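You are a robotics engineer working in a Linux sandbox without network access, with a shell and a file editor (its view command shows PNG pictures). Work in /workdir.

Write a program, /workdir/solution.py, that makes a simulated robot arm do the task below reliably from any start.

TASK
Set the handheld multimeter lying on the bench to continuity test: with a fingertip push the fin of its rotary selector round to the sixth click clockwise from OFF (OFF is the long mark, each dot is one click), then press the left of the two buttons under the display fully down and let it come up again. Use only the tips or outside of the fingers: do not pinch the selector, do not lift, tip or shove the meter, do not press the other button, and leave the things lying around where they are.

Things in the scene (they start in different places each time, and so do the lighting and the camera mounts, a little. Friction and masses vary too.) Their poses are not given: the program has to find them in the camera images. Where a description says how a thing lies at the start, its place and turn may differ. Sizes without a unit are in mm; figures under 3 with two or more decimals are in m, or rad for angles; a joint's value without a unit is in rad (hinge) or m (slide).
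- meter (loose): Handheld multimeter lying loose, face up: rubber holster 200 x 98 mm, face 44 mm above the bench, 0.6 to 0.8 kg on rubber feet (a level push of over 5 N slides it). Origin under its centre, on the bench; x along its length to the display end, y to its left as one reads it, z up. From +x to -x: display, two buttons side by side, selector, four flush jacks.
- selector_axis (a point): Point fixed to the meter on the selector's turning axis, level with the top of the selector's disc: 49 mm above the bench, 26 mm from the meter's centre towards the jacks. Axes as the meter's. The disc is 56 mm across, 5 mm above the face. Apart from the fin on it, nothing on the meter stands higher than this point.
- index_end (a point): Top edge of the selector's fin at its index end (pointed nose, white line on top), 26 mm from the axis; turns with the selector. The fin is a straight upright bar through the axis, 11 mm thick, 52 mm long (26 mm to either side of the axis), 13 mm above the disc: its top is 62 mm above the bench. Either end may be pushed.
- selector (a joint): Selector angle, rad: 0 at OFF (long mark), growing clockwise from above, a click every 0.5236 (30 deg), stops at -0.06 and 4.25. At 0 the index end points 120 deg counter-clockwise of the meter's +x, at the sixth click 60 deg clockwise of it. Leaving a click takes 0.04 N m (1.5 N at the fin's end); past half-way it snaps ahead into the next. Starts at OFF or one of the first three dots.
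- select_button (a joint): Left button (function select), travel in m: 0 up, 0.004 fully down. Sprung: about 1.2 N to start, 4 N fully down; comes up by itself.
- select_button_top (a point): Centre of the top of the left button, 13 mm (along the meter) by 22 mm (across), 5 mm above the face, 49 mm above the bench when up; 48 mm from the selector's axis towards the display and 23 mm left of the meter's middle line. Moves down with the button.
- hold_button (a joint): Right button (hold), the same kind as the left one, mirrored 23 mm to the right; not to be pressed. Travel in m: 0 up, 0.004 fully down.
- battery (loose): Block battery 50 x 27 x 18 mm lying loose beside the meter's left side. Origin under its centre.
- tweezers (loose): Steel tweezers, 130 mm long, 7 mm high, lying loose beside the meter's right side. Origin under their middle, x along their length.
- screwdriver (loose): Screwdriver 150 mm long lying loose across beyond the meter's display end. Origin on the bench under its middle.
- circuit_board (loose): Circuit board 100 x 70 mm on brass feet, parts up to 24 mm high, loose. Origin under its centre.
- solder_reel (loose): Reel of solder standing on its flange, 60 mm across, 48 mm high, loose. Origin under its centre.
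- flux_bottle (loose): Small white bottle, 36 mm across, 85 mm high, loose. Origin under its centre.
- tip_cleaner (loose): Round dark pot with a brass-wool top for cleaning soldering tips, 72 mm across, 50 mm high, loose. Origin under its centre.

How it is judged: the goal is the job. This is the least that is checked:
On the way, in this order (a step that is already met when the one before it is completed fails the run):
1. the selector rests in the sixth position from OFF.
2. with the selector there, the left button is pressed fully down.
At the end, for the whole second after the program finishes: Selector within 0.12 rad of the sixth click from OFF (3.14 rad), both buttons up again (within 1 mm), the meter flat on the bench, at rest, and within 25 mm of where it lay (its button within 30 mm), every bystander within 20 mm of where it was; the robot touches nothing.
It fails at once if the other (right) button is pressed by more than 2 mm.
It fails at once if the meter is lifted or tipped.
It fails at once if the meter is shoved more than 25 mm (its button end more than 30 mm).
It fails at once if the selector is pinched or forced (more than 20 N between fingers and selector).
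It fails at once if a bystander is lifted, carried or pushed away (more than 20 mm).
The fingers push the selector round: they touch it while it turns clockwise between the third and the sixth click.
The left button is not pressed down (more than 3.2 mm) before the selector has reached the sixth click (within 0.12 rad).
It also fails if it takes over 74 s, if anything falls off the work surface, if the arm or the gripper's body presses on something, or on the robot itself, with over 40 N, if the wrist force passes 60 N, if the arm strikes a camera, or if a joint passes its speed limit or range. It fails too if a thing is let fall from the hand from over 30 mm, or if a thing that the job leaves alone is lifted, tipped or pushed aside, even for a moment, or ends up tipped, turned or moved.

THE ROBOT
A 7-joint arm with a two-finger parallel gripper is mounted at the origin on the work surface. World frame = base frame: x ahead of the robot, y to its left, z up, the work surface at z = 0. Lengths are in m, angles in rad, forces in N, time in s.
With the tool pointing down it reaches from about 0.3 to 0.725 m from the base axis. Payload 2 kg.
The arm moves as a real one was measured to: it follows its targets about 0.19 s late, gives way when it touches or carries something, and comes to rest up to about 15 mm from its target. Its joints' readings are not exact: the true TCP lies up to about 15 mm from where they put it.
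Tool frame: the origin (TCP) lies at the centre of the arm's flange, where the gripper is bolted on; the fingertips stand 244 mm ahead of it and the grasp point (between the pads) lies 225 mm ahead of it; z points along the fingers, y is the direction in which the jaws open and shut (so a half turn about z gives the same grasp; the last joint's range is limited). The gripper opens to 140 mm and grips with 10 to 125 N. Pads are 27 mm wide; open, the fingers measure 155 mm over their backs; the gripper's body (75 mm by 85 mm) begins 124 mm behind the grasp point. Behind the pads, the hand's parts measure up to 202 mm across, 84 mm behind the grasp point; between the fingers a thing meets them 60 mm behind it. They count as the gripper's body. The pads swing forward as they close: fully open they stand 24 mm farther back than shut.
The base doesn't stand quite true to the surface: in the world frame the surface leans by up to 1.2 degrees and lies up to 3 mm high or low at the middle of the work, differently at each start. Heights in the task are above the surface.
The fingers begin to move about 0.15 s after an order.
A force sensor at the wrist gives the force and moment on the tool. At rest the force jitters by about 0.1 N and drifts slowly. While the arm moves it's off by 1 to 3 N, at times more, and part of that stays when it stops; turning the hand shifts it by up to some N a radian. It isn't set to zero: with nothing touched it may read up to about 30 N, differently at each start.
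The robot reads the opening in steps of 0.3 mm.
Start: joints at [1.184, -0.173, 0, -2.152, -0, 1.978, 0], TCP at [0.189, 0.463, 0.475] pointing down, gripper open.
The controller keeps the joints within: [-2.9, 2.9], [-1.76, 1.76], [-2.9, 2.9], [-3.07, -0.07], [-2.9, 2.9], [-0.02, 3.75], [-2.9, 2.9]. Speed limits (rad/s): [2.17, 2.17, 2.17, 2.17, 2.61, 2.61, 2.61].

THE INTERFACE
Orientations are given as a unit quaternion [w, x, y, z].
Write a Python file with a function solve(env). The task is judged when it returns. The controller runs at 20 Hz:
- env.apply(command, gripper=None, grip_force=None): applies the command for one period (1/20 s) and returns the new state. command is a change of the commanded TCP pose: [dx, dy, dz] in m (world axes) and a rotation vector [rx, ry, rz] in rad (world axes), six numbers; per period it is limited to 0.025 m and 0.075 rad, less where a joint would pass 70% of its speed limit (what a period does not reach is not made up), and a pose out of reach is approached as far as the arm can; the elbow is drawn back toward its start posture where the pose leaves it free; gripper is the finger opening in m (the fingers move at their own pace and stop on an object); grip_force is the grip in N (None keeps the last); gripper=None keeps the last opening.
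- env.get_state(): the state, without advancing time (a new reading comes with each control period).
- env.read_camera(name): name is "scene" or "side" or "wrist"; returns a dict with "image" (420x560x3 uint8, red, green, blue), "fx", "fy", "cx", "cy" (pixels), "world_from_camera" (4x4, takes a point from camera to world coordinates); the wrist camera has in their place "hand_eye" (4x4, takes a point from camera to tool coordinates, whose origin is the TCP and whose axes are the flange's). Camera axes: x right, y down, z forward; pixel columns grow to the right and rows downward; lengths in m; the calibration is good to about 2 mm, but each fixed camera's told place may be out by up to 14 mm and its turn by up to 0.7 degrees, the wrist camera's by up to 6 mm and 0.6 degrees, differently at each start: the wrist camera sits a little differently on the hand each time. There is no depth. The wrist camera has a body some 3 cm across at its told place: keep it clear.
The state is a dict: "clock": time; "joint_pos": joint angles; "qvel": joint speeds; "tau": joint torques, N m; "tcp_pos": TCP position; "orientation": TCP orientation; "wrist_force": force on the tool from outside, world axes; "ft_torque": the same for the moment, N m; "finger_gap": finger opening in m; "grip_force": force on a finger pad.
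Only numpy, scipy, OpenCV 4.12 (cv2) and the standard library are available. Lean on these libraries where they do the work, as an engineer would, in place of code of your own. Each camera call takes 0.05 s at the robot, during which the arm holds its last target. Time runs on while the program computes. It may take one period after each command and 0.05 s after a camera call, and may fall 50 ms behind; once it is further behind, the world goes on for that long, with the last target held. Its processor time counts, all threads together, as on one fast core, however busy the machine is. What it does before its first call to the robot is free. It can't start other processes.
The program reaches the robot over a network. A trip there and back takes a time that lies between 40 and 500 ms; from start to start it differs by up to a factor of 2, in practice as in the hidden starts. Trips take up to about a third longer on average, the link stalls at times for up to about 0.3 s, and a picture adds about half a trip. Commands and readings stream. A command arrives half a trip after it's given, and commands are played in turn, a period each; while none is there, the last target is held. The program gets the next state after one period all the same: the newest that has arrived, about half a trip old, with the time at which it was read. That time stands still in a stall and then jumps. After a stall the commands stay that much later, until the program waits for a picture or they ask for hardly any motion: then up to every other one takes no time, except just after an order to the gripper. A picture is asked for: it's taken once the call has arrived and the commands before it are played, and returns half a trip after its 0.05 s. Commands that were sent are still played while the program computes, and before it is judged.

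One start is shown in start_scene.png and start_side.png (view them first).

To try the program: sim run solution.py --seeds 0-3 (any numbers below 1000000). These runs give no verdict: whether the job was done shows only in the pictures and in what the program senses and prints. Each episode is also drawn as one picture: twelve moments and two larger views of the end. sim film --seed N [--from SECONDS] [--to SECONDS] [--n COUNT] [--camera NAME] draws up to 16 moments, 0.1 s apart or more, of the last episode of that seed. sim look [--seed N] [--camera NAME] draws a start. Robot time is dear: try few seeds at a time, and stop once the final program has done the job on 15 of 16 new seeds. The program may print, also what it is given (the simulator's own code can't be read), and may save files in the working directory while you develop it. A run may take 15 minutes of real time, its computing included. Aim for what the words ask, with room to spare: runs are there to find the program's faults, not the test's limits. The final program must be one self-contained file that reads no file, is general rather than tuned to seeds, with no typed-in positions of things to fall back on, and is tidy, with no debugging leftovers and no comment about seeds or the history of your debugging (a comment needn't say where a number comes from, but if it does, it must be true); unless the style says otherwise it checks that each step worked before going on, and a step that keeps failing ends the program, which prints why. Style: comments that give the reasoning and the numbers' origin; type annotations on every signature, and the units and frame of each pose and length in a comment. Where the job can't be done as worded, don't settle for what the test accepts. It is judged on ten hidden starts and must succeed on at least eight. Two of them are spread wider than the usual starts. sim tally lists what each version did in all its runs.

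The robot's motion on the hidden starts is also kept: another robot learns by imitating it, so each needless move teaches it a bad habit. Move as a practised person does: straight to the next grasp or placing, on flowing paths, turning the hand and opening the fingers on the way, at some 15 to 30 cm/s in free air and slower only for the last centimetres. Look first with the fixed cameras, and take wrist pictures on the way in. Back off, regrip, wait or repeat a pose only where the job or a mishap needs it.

View /workdir/start_scene.png

View /workdir/start_side.png

```bash
cd /workdir; ls -la; sim --help; sim run --help; sim look --help; sim film --help; python -V; nproc
```

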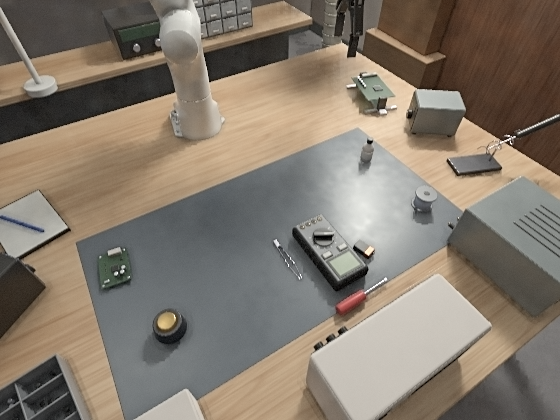

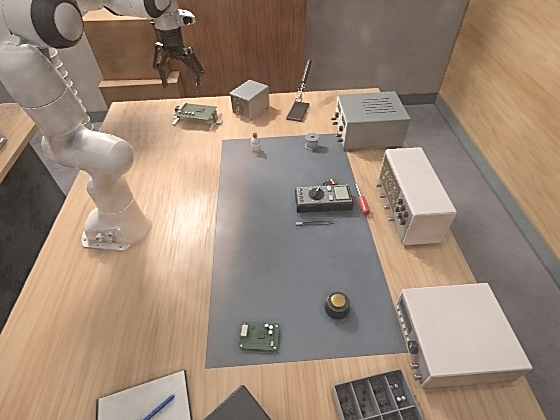

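```text
total 680
drwxr-xr-x  3 agent agent   4096 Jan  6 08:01 .
drwxr-xr-x 23 root  root    4096 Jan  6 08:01 ..
drwxr-xr-x  2 agent agent   4096 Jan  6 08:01 pics
-rw-r--r--  1 agent agent 334790 Jan  1  1970 start_scene.png
-rw-r--r--  1 agent agent 344522 Jan  1  1970 start_side.png
usage: sim [-h] {run,look,film,tally} ...

positional arguments:
  {run,look,film,tally}

options:
  -h, --help            show this help message and exit
usage: sim run [-h] [--seeds SEEDS] [--film] program

positional arguments:
  program

options:
  -h, --help     show this help message and exit
  --seeds SEEDS
  --film
usage: sim look [-h] [--seed SEED] [--camera CAMERA]

options:
  -h, --help       show this help message and exit
  --seed SEED
  --camera CAMERA
usage: sim film [-h] [--seed SEED] [--from START] [--to STOP] [--n N]
                [--camera CAMERA]

options:
  -h, --help       show this help message and exit
  --seed SEED
  --from START
  --to STOP
  --n N
  --camera CAMERA
Python 3.13.15
4
```

```bash
cd /workdir; for s in 0 1 2 3 4 5; do sim look --seed $s; done; sim look --seed 0 --camera wrist; ls pics; sim tally; python -c "import cv2, scipy, numpy; print(cv2.__version__, scipy.__version__, numpy.__version__)"; pip list 2>/dev/null
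```

```text
picture: /workdir/pics/look_1.png
picture: /workdir/pics/look_2.png
picture: /workdir/pics/look_3.png
picture: /workdir/pics/look_4.png
picture: /workdir/pics/look_5.png
picture: /workdir/pics/look_6.png
picture: /workdir/pics/look_7.png
look_1.png
look_2.png
look_3.png
look_4.png
look_5.png
look_6.png
look_7.png
no runs yet
4.12.0 1.16.1 2.3.5
```

```bash
cd /workdir; python -c "
import cv2,numpy as np
ims=[cv2.imread(f'pics/look_{i}.png') for i in range(1,8)]
print([i.shape for i in ims])
"
```

View /workdir/pics/look_1.png

View /workdir/pics/look_7.png

```text
[(420, 560, 3), (420, 560, 3), (420, 560, 3), (420, 560, 3), (420, 560, 3), (420, 560, 3), (420, 560, 3)]
```

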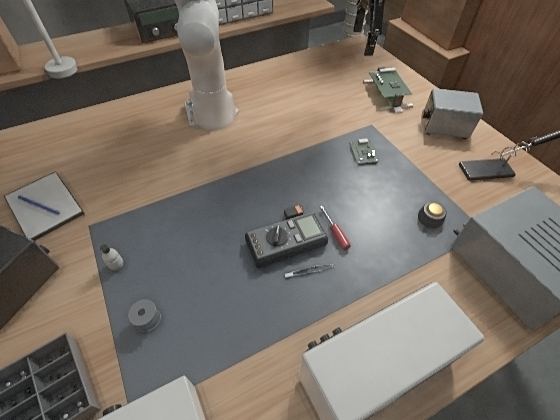

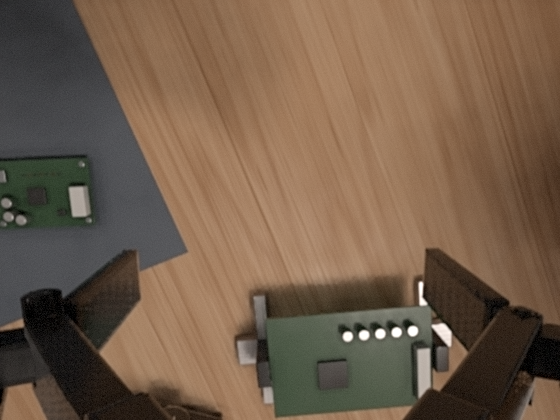

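```bash
cd /workdir; for s in 6 7 8 9 10 11; do sim look --seed $s; done;  for s in 0 1 2 3 4 5 6 7 8 9 10 11; do sim look --seed $s --camera side; done; python -c "
import cv2,numpy as np
ims=[cv2.imread(f'pics/look_{i}.png') for i in [1,2,3,4,5,6,8,9,10,11,12,13]]
cv2.imwrite('m1.png',np.vstack([np.hstack(ims[i:i+3]) for i in range(0,12,3)]))
ims=[cv2.imread(f'pics/look_{i}.png') for i in range(14,26)]
cv2.imwrite('m2.png',np.vstack([np.hstack(ims[i:i+3]) for i in range(0,12,3)]))
"
```

View /workdir/m1.png

View /workdir/m2.png

```text
picture: /workdir/pics/look_8.png
picture: /workdir/pics/look_9.png
picture: /workdir/pics/look_10.png
picture: /workdir/pics/look_11.png
picture: /workdir/pics/look_12.png
picture: /workdir/pics/look_13.png
picture: /workdir/pics/look_14.png
picture: /workdir/pics/look_15.png
picture: /workdir/pics/look_16.png
picture: /workdir/pics/look_17.png
picture: /workdir/pics/look_18.png
picture: /workdir/pics/look_19.png
picture: /workdir/pics/look_20.png
picture: /workdir/pics/look_21.png
picture: /workdir/pics/look_22.png
picture: /workdir/pics/look_23.png
picture: /workdir/pics/look_24.png
picture: /workdir/pics/look_25.png
```

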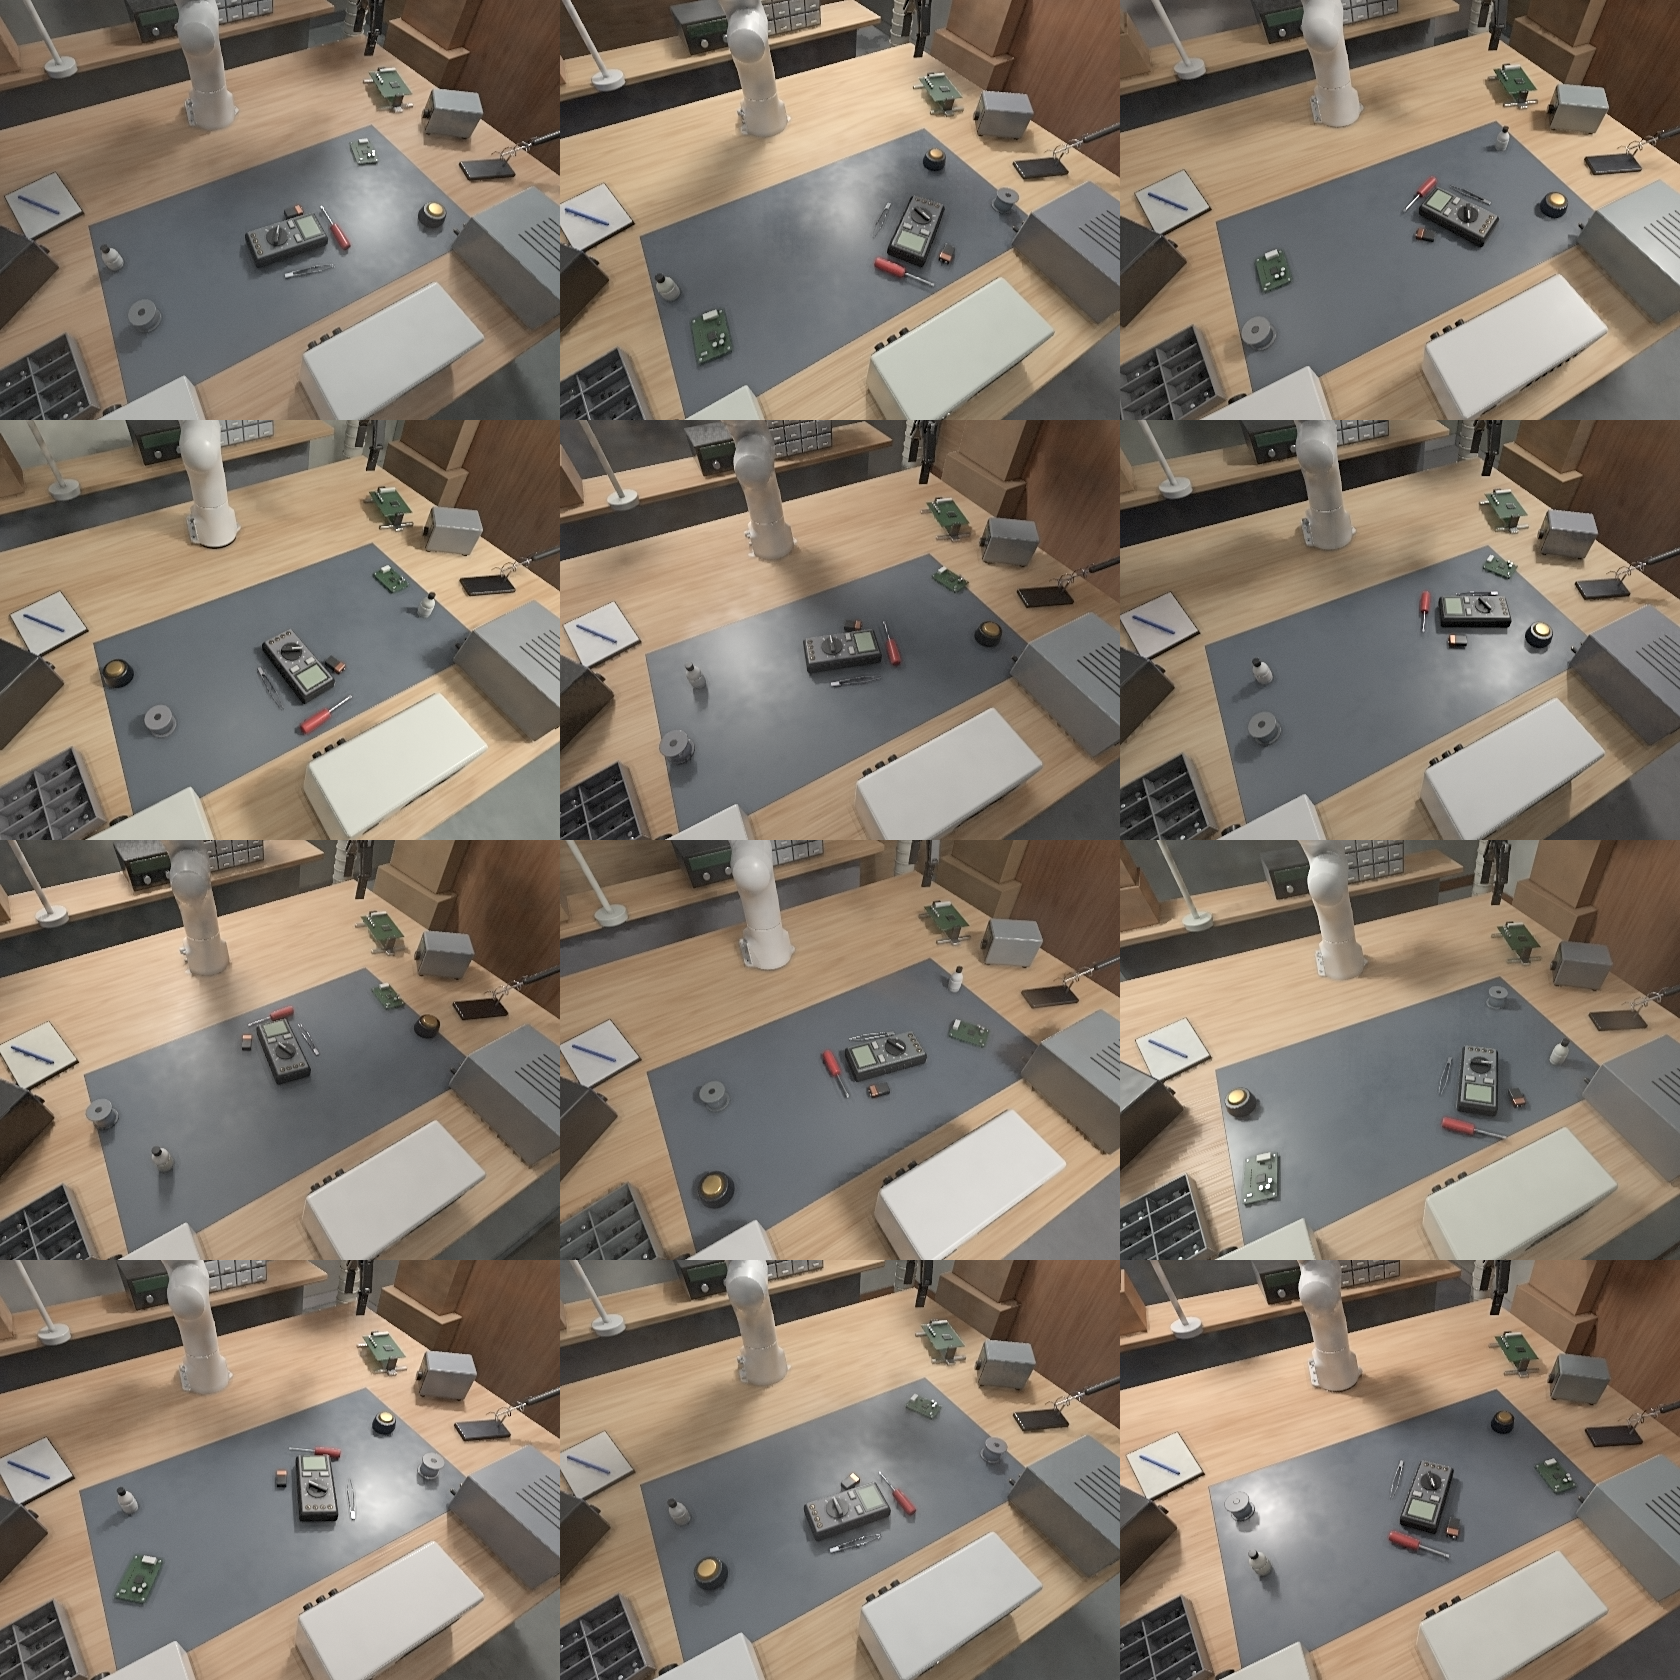

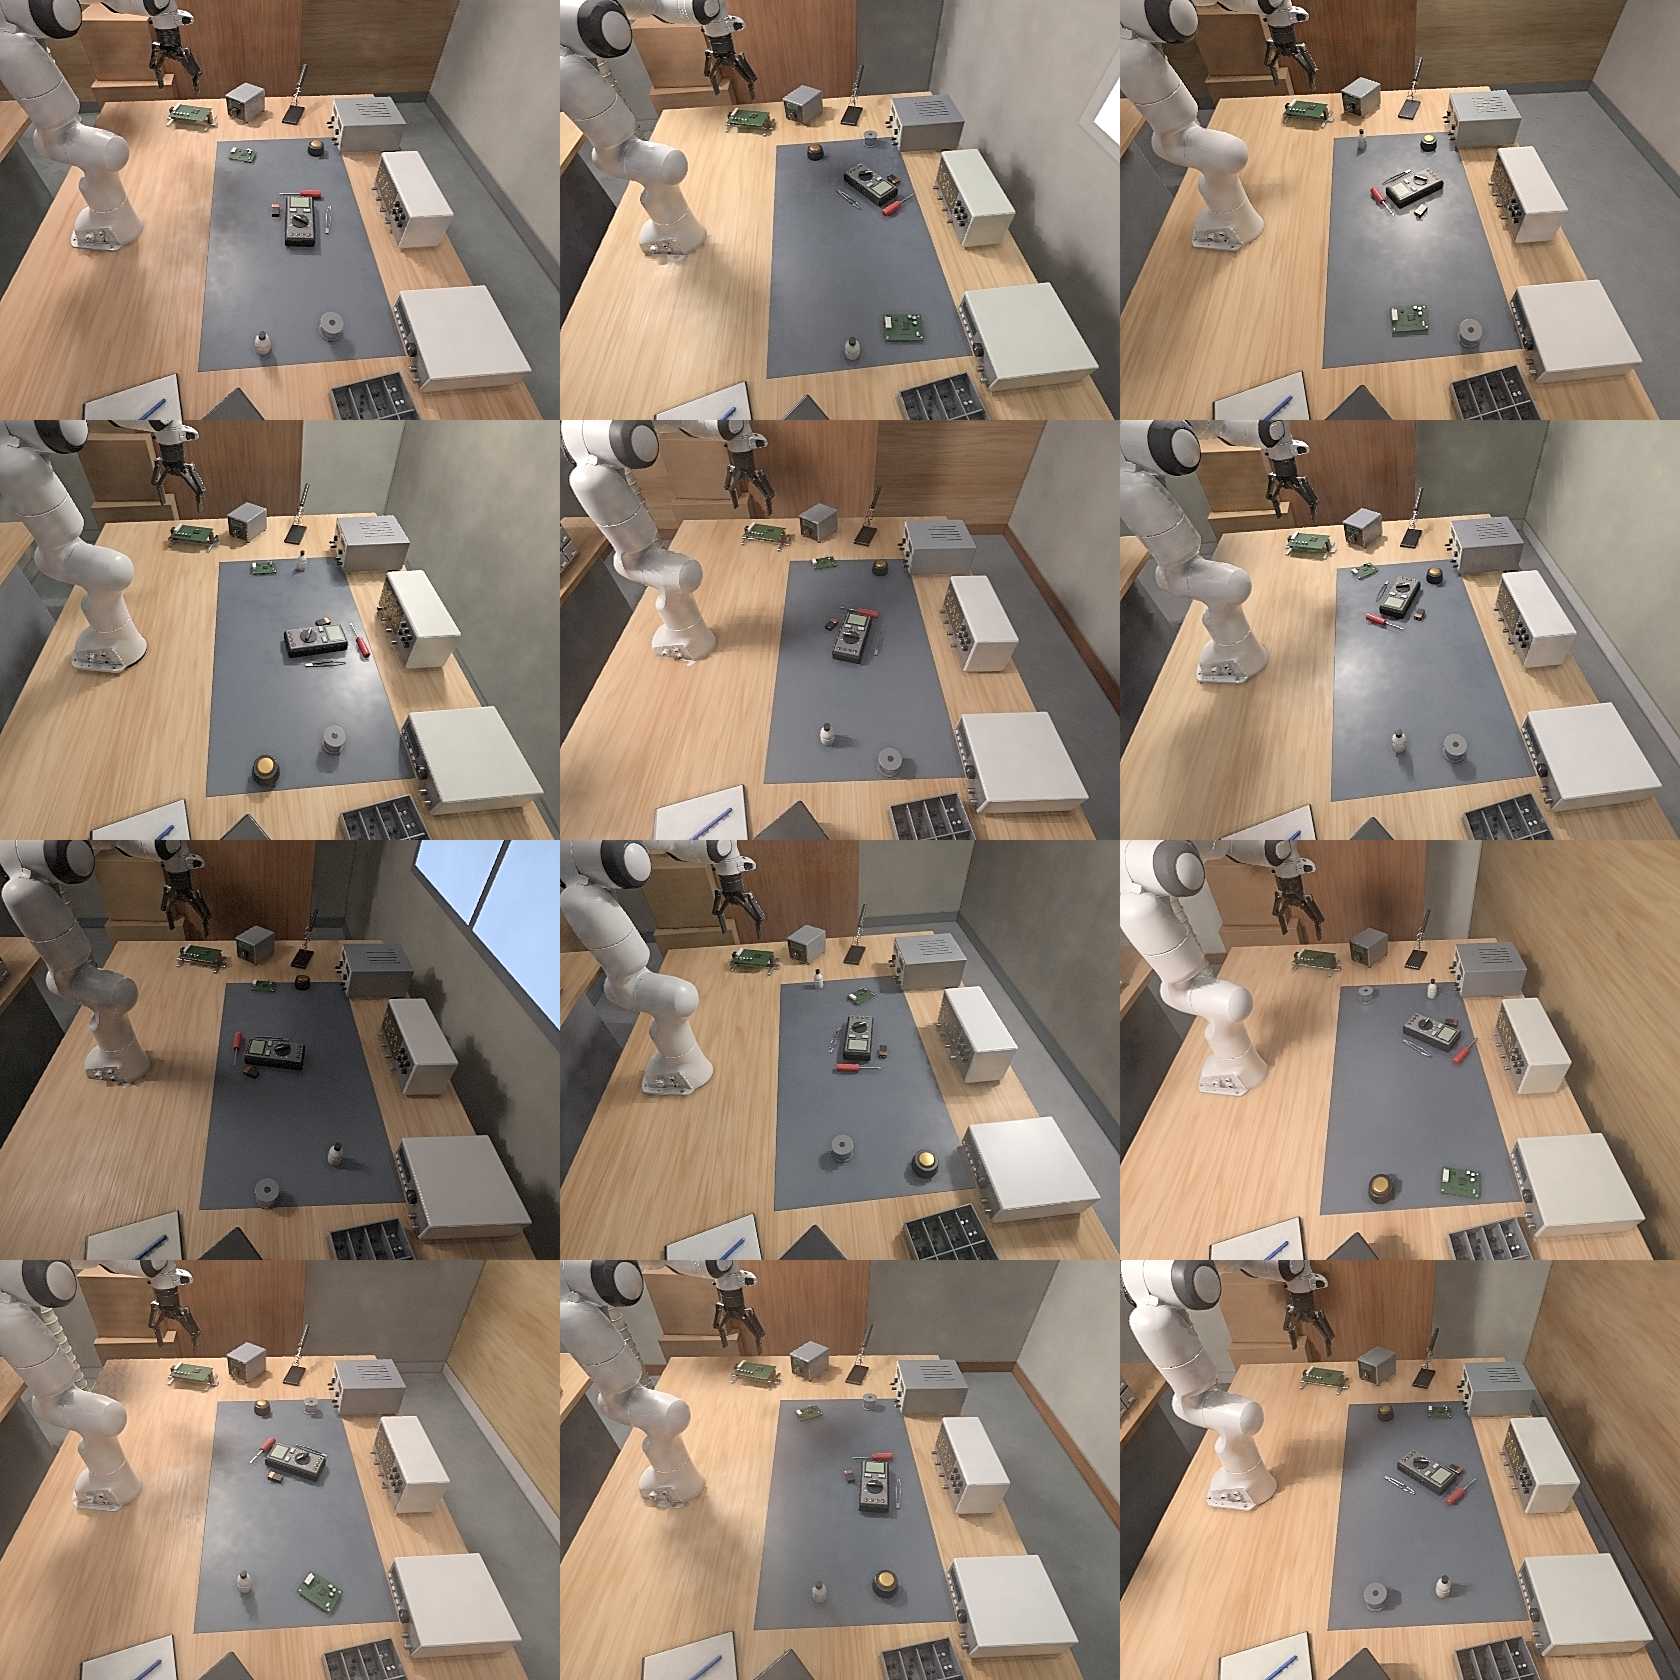

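```bash
cd /workdir; mkdir -p data; cat > probe0.py <<'E'
import numpy as np, pickle, time, os
def solve(env):
    out={}
    s=env.get_state(); print(s)
    for n in ['scene','side','wrist']:
        out[n]=env.read_camera(n); print(n,{k:v for k,v in out[n].items() if k!='image'}, env.get_state()['clock'])
    for i in range(40):
        s=env.apply(np.zeros(6),gripper=0.0,grip_force=40)
        if i%4==0: print(s['clock'],s['finger_gap'],s['grip_force'])
    out['shut']=env.read_camera('wrist'); out['s']=s
    pickle.dump(out,open('data/p0_%d.pkl'%len([f for f in os.listdir('data') if f.startswith('p0')]),'wb'))
E
sim run probe0.py --seeds 0; ls data pics
```

```text
seed 0: ran (3.87 s)
  peaks (forces smoothed over 0.04 s; joint_speed as a share of its limit): {'wrist_N': 0.32, 'joint_speed': 0.0}
  printed:
    {'clock': 0.0, 'joint_pos': array([ 1.18398355e+00, -1.74163698e-01, -2.29249329e-04, -2.15094898e+00,
           -2.68941347e-07,  1.97857282e+00,  6.18467541e-06]), 'qvel': array([-0.00231791, -0.00127111, -0.00180358, -0.00029065,  0.00099934,
            0.00347837,  0.00038161]), 'tau': array([ -0.10618086, -25.49922292,  -0.28306101,  23.61987648,
             0.64661237,   2.45171856,  -0.03856907]), 'tcp_pos': array([0.18874878, 0.46306156, 0.47584853]), 'orientation': array([-5.15033321e-04,  8.29895248e-01,  5.57918523e-01,  7.30714286e-04]), 'wrist_force': array([  7.28175408,  13.97139114, -23.40053946]), 'ft_torque': array([ 0.34008659, -0.44326366, -0.16060474]), 'grip_force': 0.0, 'finger_gap': 0.139988}
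    scene {'fx': 350.58384693057656, 'fy': 350.58384693057656, 'cx': 279.49961754427, 'cy': 209.83062759453253, 'world_from_camera': array([[ 0.46444362,  0.6930844 , -0.55129497,  1.03037467],
           [ 0.88546579, -0.35247805,  0.30283587, -0.28792513],
           [ 0.01557144, -0.62880302, -0.77740871,  0.79624098],
           [ 0.        ,  0.        ,  0.        ,  1.        ]])} 0.1167
    side {'fx': 350.5335566028451, 'fy': 350.5335566028451, 'cx': 282.3188461572187, 'cy': 210.4551003030929, 'world_from_camera': array([[ 0.99688621, -0.05737607,  0.05409134,  0.4669375 ],
           [-0.07883279, -0.70942133,  0.70036189, -0.81323386],
           [-0.00181046, -0.70244528, -0.71173545,  0.87516481],
           [ 0.        ,  0.        ,  0.        ,  1.        ]])} 0.2583
    wrist {'fx': 421.66284916837355, 'fy': 421.66284916837355, 'cx': 279.5143538246223, 'cy': 213.81064070354427, 'hand_eye': array([[ 2.72083181e-04,  9.78428835e-01,  2.06583981e-01,
            -6.86173059e-02],
           [-9.99999962e-01,  2.75540702e-04,  1.20348283e-05,
            -1.70923931e-03],
           [-4.51470720e-05, -2.06583976e-01,  9.78428873e-01,
             1.98389698e-02],
           [ 0.00000000e+00,  0.00000000e+00,  0.00000000e+00,
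             1.00000000e+00]])} 0.4
    0.45 0.139988 0.0
    0.65 0.13208799999999998 0.0
    0.85 0.08216 0.0
    1.05 0.032232 0.0
    1.25 0.0 0.0
    1.45 0.0 0.0
    1.65 0.0 0.0
    1.85 0.0 0.0
    2.05 0.0 0.0
    2.25 0.0 0.0
seed 0 drawn, picture: /workdir/pics/film_1_0.png
1 run
data:
p0_0.pkl

pics:
film_1_0.png
look_1.png
look_10.png
look_11.png
look_12.png
look_13.png
look_14.png
look_15.png
look_16.png
look_17.png
look_18.png
look_19.png
look_2.png
look_20.png
look_21.png
look_22.png
look_23.png
look_24.png
look_25.png
look_3.png
look_4.png
look_5.png
look_6.png
look_7.png
look_8.png
look_9.png
```

```bash
cd /workdir; python -c "
import pickle,cv2,numpy as np
d=pickle.load(open('data/p0_0.pkl','rb'))
cv2.imwrite('t.png',cv2.resize(d['shut']['image'][...,::-1],None,fx=2,fy=2,interpolation=cv2.INTER_CUBIC))
o=[]
for n,uv in [('scene',(287,236)),('side',(300,217))]:
    c=d[n];T=c['world_from_camera'];r=T[:3,:3]@[(uv[0]-c['cx'])/c['fx'],(uv[1]-c['cy'])/c['fy'],1];print(T[:3,3]+r*(0.044-T[2,3])/r[2])
    o.append(cv2.resize(c['image'][uv[1]-60:uv[1]+60,uv[0]-60:uv[0]+60,::-1],None,fx=6,fy=6,interpolation=cv2.INTER_CUBIC))
cv2.imwrite('t2.png',np.hstack(o))
"
```

View /workdir/t.png

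View /workdir/t2.png

```text
[ 0.58339766 -0.01819177  0.044     ]
[ 0.5853778  -0.02999677  0.044     ]
```

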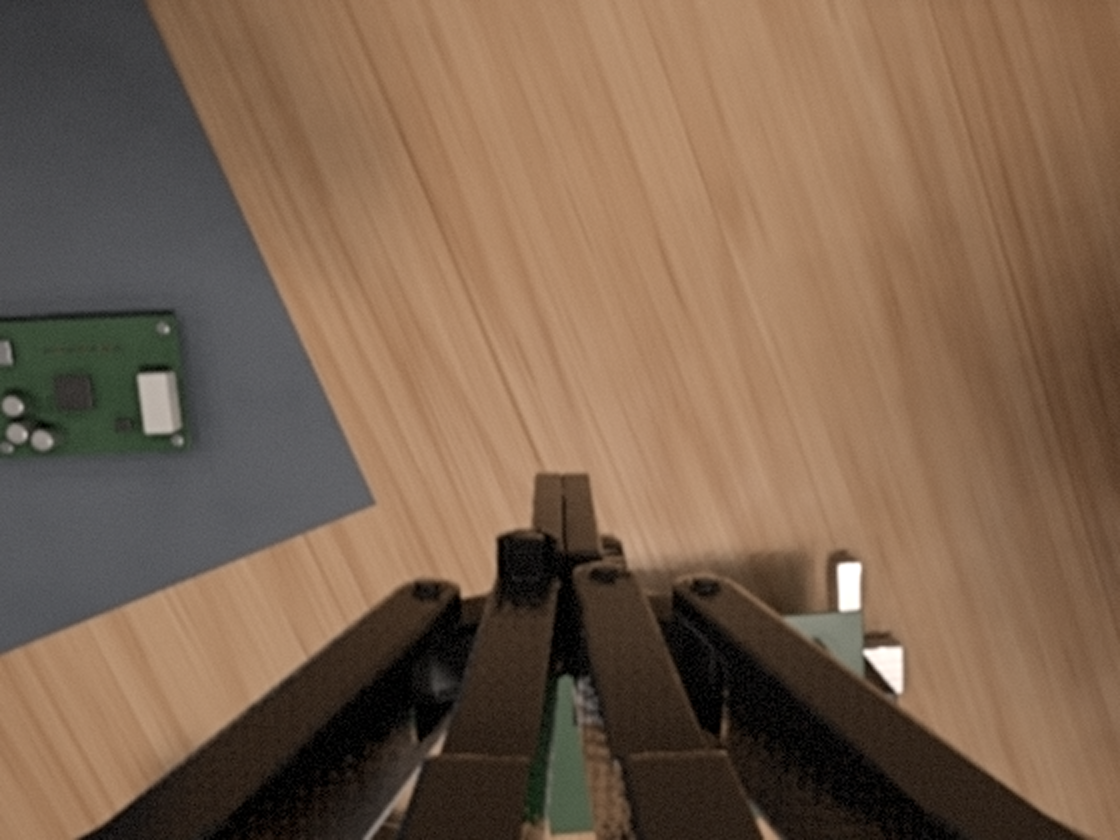

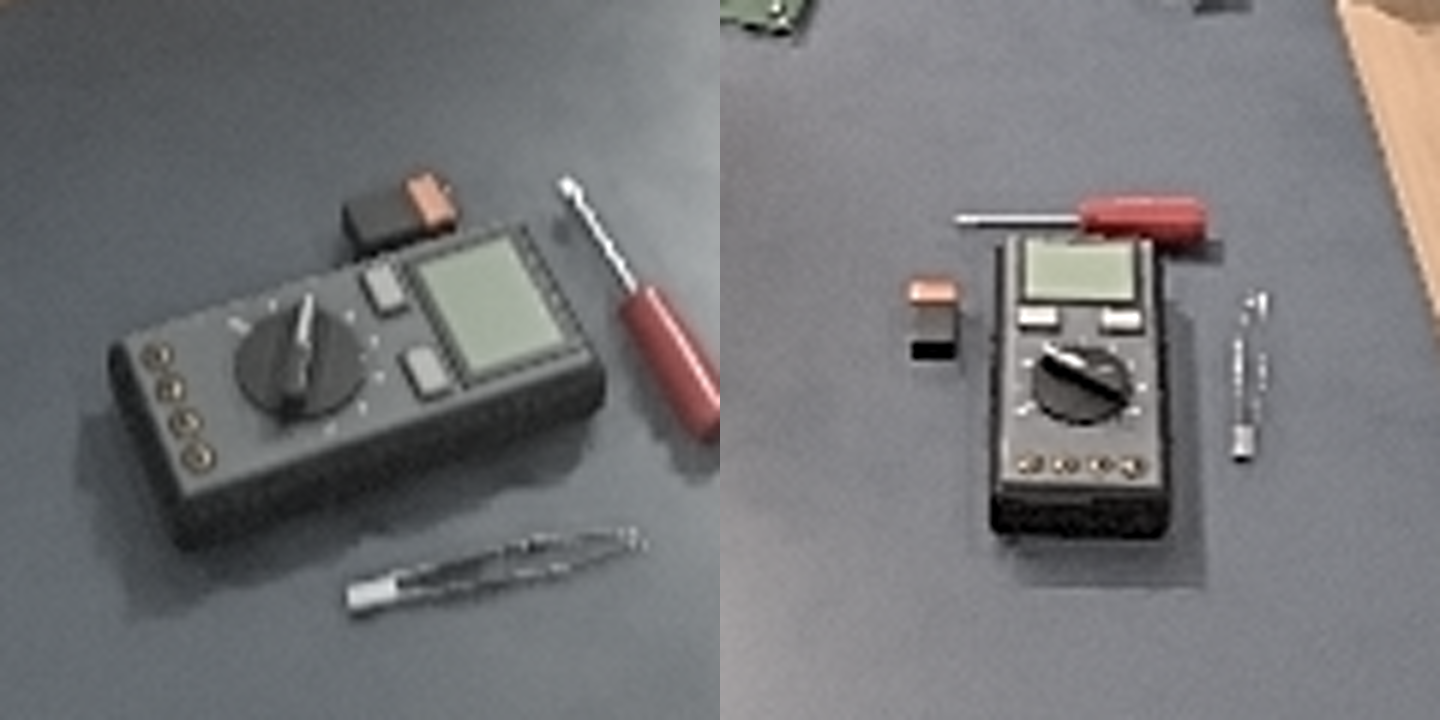

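```bash
cd /workdir; cat > probe1.py <<'E'
import numpy as np, pickle, time, os
from scipy.spatial.transform import Rotation as Rot
def Rz(y): return Rot.from_euler('z',y)*Rot.from_euler('x',np.pi)
def solve(env):
    log=[];pics=[]
    s=env.get_state()
    C={'p':s['tcp_pos'].copy(),'R':Rot.from_quat(s['orientation'],scalar_first=True),'g':None}
    C['y']=np.arctan2(*C['R'].as_matrix()[[1,0],0])
    def step(p,y):
        R=Rz(y)
        s=env.apply(np.r_[p-C['p'],(R*C['R'].inv()).as_rotvec()],gripper=C['g'],grip_force=40)
        C.update(p=np.array(p),R=R,y=y); log.append((p.copy(),y,s))
    def move(p,y,T):
        p=np.array(p);p0=C['p'].copy();y0=C['y'];n=int(T*20)
        for i in range(1,n+1):
            t=i/n;a=t**3*(10-15*t+6*t*t); step(p0+a*(p-p0),y0+a*(y-y0))
    def hold(T):
        for i in range(int(T*20)): step(C['p'],C['y'])
    def pic(n='wrist'):
        a=env.get_state();c=env.read_camera(n);b=env.get_state();pics.append((n,c,a,b,len(log),C['p'].copy(),C['y']))
    pic('scene');pic('side');pic()
    C['g']=0.0
    X,Y=0.584,-0.04
    move([X,Y+0.05,0.244+0.17],-np.pi/2,3.5);pic();hold(.5);pic();hold(.5);pic()
    move([X,Y-0.11,0.244+0.10],-np.pi/2,1.5);hold(.6);pic()
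    move([X,Y-0.03,0.244+0.09],-np.pi/2,1.0);hold(.6);pic()
    move([X,Y-0.0,0.244+0.09],0,2.0);hold(.6);pic()
    # circle with turning hand
    r=0.028
    def cp(a): return np.array([X+r*np.cos(a),Y+r*np.sin(a),0.244+0.09])
    move(cp(1.5),1.5,2.0);hold(.6);pic()
    for k in range(4):
        for i in range(1,21):
            t=i/20;a=1.5-0.75*(k+t*t*(3-2*t));step(cp(a),a)
        hold(.6);pic()
    for i in range(1,81):
        t=i/80;a=-1.5+3*t*t*(3-2*t);step(cp(a),a)
    hold(.6);pic()
    for d in [(0.004,0,0),(0.004,0,0),(-0.004,0,0),(-0.004,0,0),(0,0.004,0),(0,-0.004,0),(0,0,0.004),(0,0,-0.004)]:
        move(C['p']+d,C['y'],.3);hold(.6);pic()
    pic('scene');pic('side')
    pickle.dump((log,pics),open('data/p1.pkl','wb'))
E
sim run probe1.py --seeds 0; cat > an1.py <<'E'
import pickle,cv2,numpy as np
from scipy.spatial.transform import Rotation as Rot
np.set_printoptions(precision=1,suppress=True,linewidth=200)
log,pics=pickle.load(open('data/p1.pkl','rb'))
for i,(n,c,a,b,k,p,y) in enumerate(pics):
    R=Rot.from_quat(b['orientation'],scalar_first=True);Rc=Rot.from_euler('z',y)*Rot.from_euler('x',np.pi)
    tip=b['tcp_pos']+R.apply([0,0,.244])
    print(i,n,round(a['clock'],2),round(b['clock'],2),'tcp err',(b['tcp_pos']-p)*1e3,'tip',(tip-p+[0,0,.244])*1e3,'rot',np.degrees((R*Rc.inv()).as_rotvec()),b['wrist_force'])
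ims=[c['image'][...,::-1] for n,c,*_ in pics[3:15]]
cv2.imwrite('t.png',np.vstack([np.hstack(ims[i:i+3]) for i in range(0,12,3)]))
E
python an1.py; python -c "import matplotlib"
```

View /workdir/t.png

```text
seed 0: ran (36.83 s)
  peaks (forces smoothed over 0.04 s; joint_speed as a share of its limit): {'wrist_N': 0.94, 'joint_speed': 0.52}
seed 0 drawn, picture: /workdir/pics/film_2_0.png
1 run
0 scene 0.0 0.12 tcp err [-0.  0. -0.] tip [ 0.2  0.4 -0. ] rot [ 0.1 -0.   0. ] [  7.4  14.  -23.4]
1 side 0.12 0.26 tcp err [ 0.  0. -0.] tip [0.2 0.4 0. ] rot [ 0.1 -0.   0. ] [  7.2  14.1 -23.3]
2 wrist 0.26 0.4 tcp err [ 0.  0. -0.] tip [ 0.2  0.4 -0. ] rot [ 0.1 -0.   0. ] [  7.3  14.  -23.3]
3 wrist 3.9 4.03 tcp err [-4.3 -1.6 -1.2] tip [-3.3 -4.8 -1.2] rot [-0.8 -0.2  1.4] [  6.8   8.3 -23.2]
4 wrist 4.53 4.68 tcp err [-3.5 -0.9 -1.3] tip [-2.3 -2.9 -1.3] rot [-0.5 -0.3  1.1] [  6.8   7.7 -23.3]
5 wrist 5.18 5.33 tcp err [-3.2 -0.8 -1.5] tip [-2.2 -1.8 -1.5] rot [-0.2 -0.2  1. ] [  7.1   7.9 -23.7]
6 wrist 7.42 7.58 tcp err [-3.7  2.1  0.3] tip [-7.5  0.9  0.4] rot [-0.3  0.9 -0.2] [  7.7   7.9 -23.7]
7 wrist 9.18 9.32 tcp err [ 5.2 -0.4 -2. ] tip [ 1.3  3.4 -1.9] rot [0.9 0.9 0.6] [  7.2   8.  -23.5]
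8 wrist 11.92 12.07 tcp err [ 6.8  0.1 -2.4] tip [ 2.8  3.1 -2.3] rot [ 0.7  0.9 -0.8] [ 10.   11.4 -23.8]
9 wrist 14.67 14.81 tcp err [ 5.8 -0.3 -2. ] tip [ 1.9  2.1 -2. ] rot [ 0.5  0.9 -0.8] [  6.4  14.2 -23.2]
10 wrist 16.4 16.55 tcp err [-4.1 -1.6  0.9] tip [-4.5 -4.   0.9] rot [-0.6  0.1  1.1] [  8.1  13.9 -23.4]
11 wrist 18.15 18.28 tcp err [-3.9 -1.7  0.6] tip [-2.5 -4.2  0.6] rot [-0.6 -0.3  1.1] [  9.9  12.  -23.6]
12 wrist 19.89 20.04 tcp err [ 2.1 -1.6  1.2] tip [ 3.6 -4.4  1.3] rot [-0.6 -0.4  1.1] [  9.3   9.7 -23. ]
13 wrist 21.63 21.79 tcp err [ 6.4 -1.9 -3. ] tip [ 3.2 -4.4 -3. ] rot [-0.6  0.8  1.1] [  7.6   8.7 -23.5]
14 wrist 26.39 26.54 tcp err [ 6.6 -0.4 -2.9] tip [ 2.9  0.5 -2.8] rot [ 0.2  0.9 -0.6] [  6.2  14.1 -23.4]
15 wrist 27.43 27.74 tcp err [ 2.6 -0.3 -3.4] tip [-1.2 -1.7 -3.3] rot [-0.3  0.9 -0.5] [  6.1  14.  -23.5]
16 wrist 28.65 28.79 tcp err [-0.8 -0.3 -2.9] tip [-4.2 -3.4 -2.8] rot [-0.7  0.8 -0.4] [  6.3  14.3 -23.4]
17 wrist 29.68 29.83 tcp err [ 3.2 -0.4 -3.1] tip [-0.3 -3.6 -3. ] rot [-0.8  0.8 -0.3] [  6.1  14.3 -23.7]
18 wrist 30.73 31.05 tcp err [ 6.8 -0.5 -2.8] tip [ 3.2 -3.7 -2.8] rot [-0.8  0.8 -0.3] [  6.3  14.5 -23.5]
19 wrist 31.94 32.09 tcp err [ 6.8 -0.8 -2.8] tip [ 3.2 -3.8 -2.8] rot [-0.7  0.8 -0.1] [  6.4  14.1 -23.4]
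20 wrist 32.99 33.13 tcp err [ 6.7 -0.4 -2.8] tip [ 3.1 -3.7 -2.8] rot [-0.8  0.8 -0.3] [  6.2  14.  -23.2]
21 wrist 34.03 34.17 tcp err [ 6.7 -0.5 -2.8] tip [ 4.7 -3.8 -2.7] rot [-0.8  0.5 -0.3] [  6.1  14.1 -23.7]
22 wrist 35.08 35.22 tcp err [ 5.1 -0.4 -1.2] tip [ 1.7 -3.8 -1.2] rot [-0.8  0.8 -0.3] [  6.1  14.2 -23.3]
23 scene 35.22 35.37 tcp err [ 5.1 -0.4 -1.2] tip [ 1.7 -3.8 -1.2] rot [-0.8  0.8 -0.3] [  6.4  14.4 -22.9]
24 side 35.37 35.51 tcp err [ 5.1 -0.4 -1.2] tip [ 1.7 -3.8 -1.2] rot [-0.8  0.8 -0.3] [  6.3  14.3 -23.2]
Traceback (most recent call last):
  File "<string>", line 1, in <module>
    import matplotlib
ModuleNotFoundError: No module named 'matplotlib'
```

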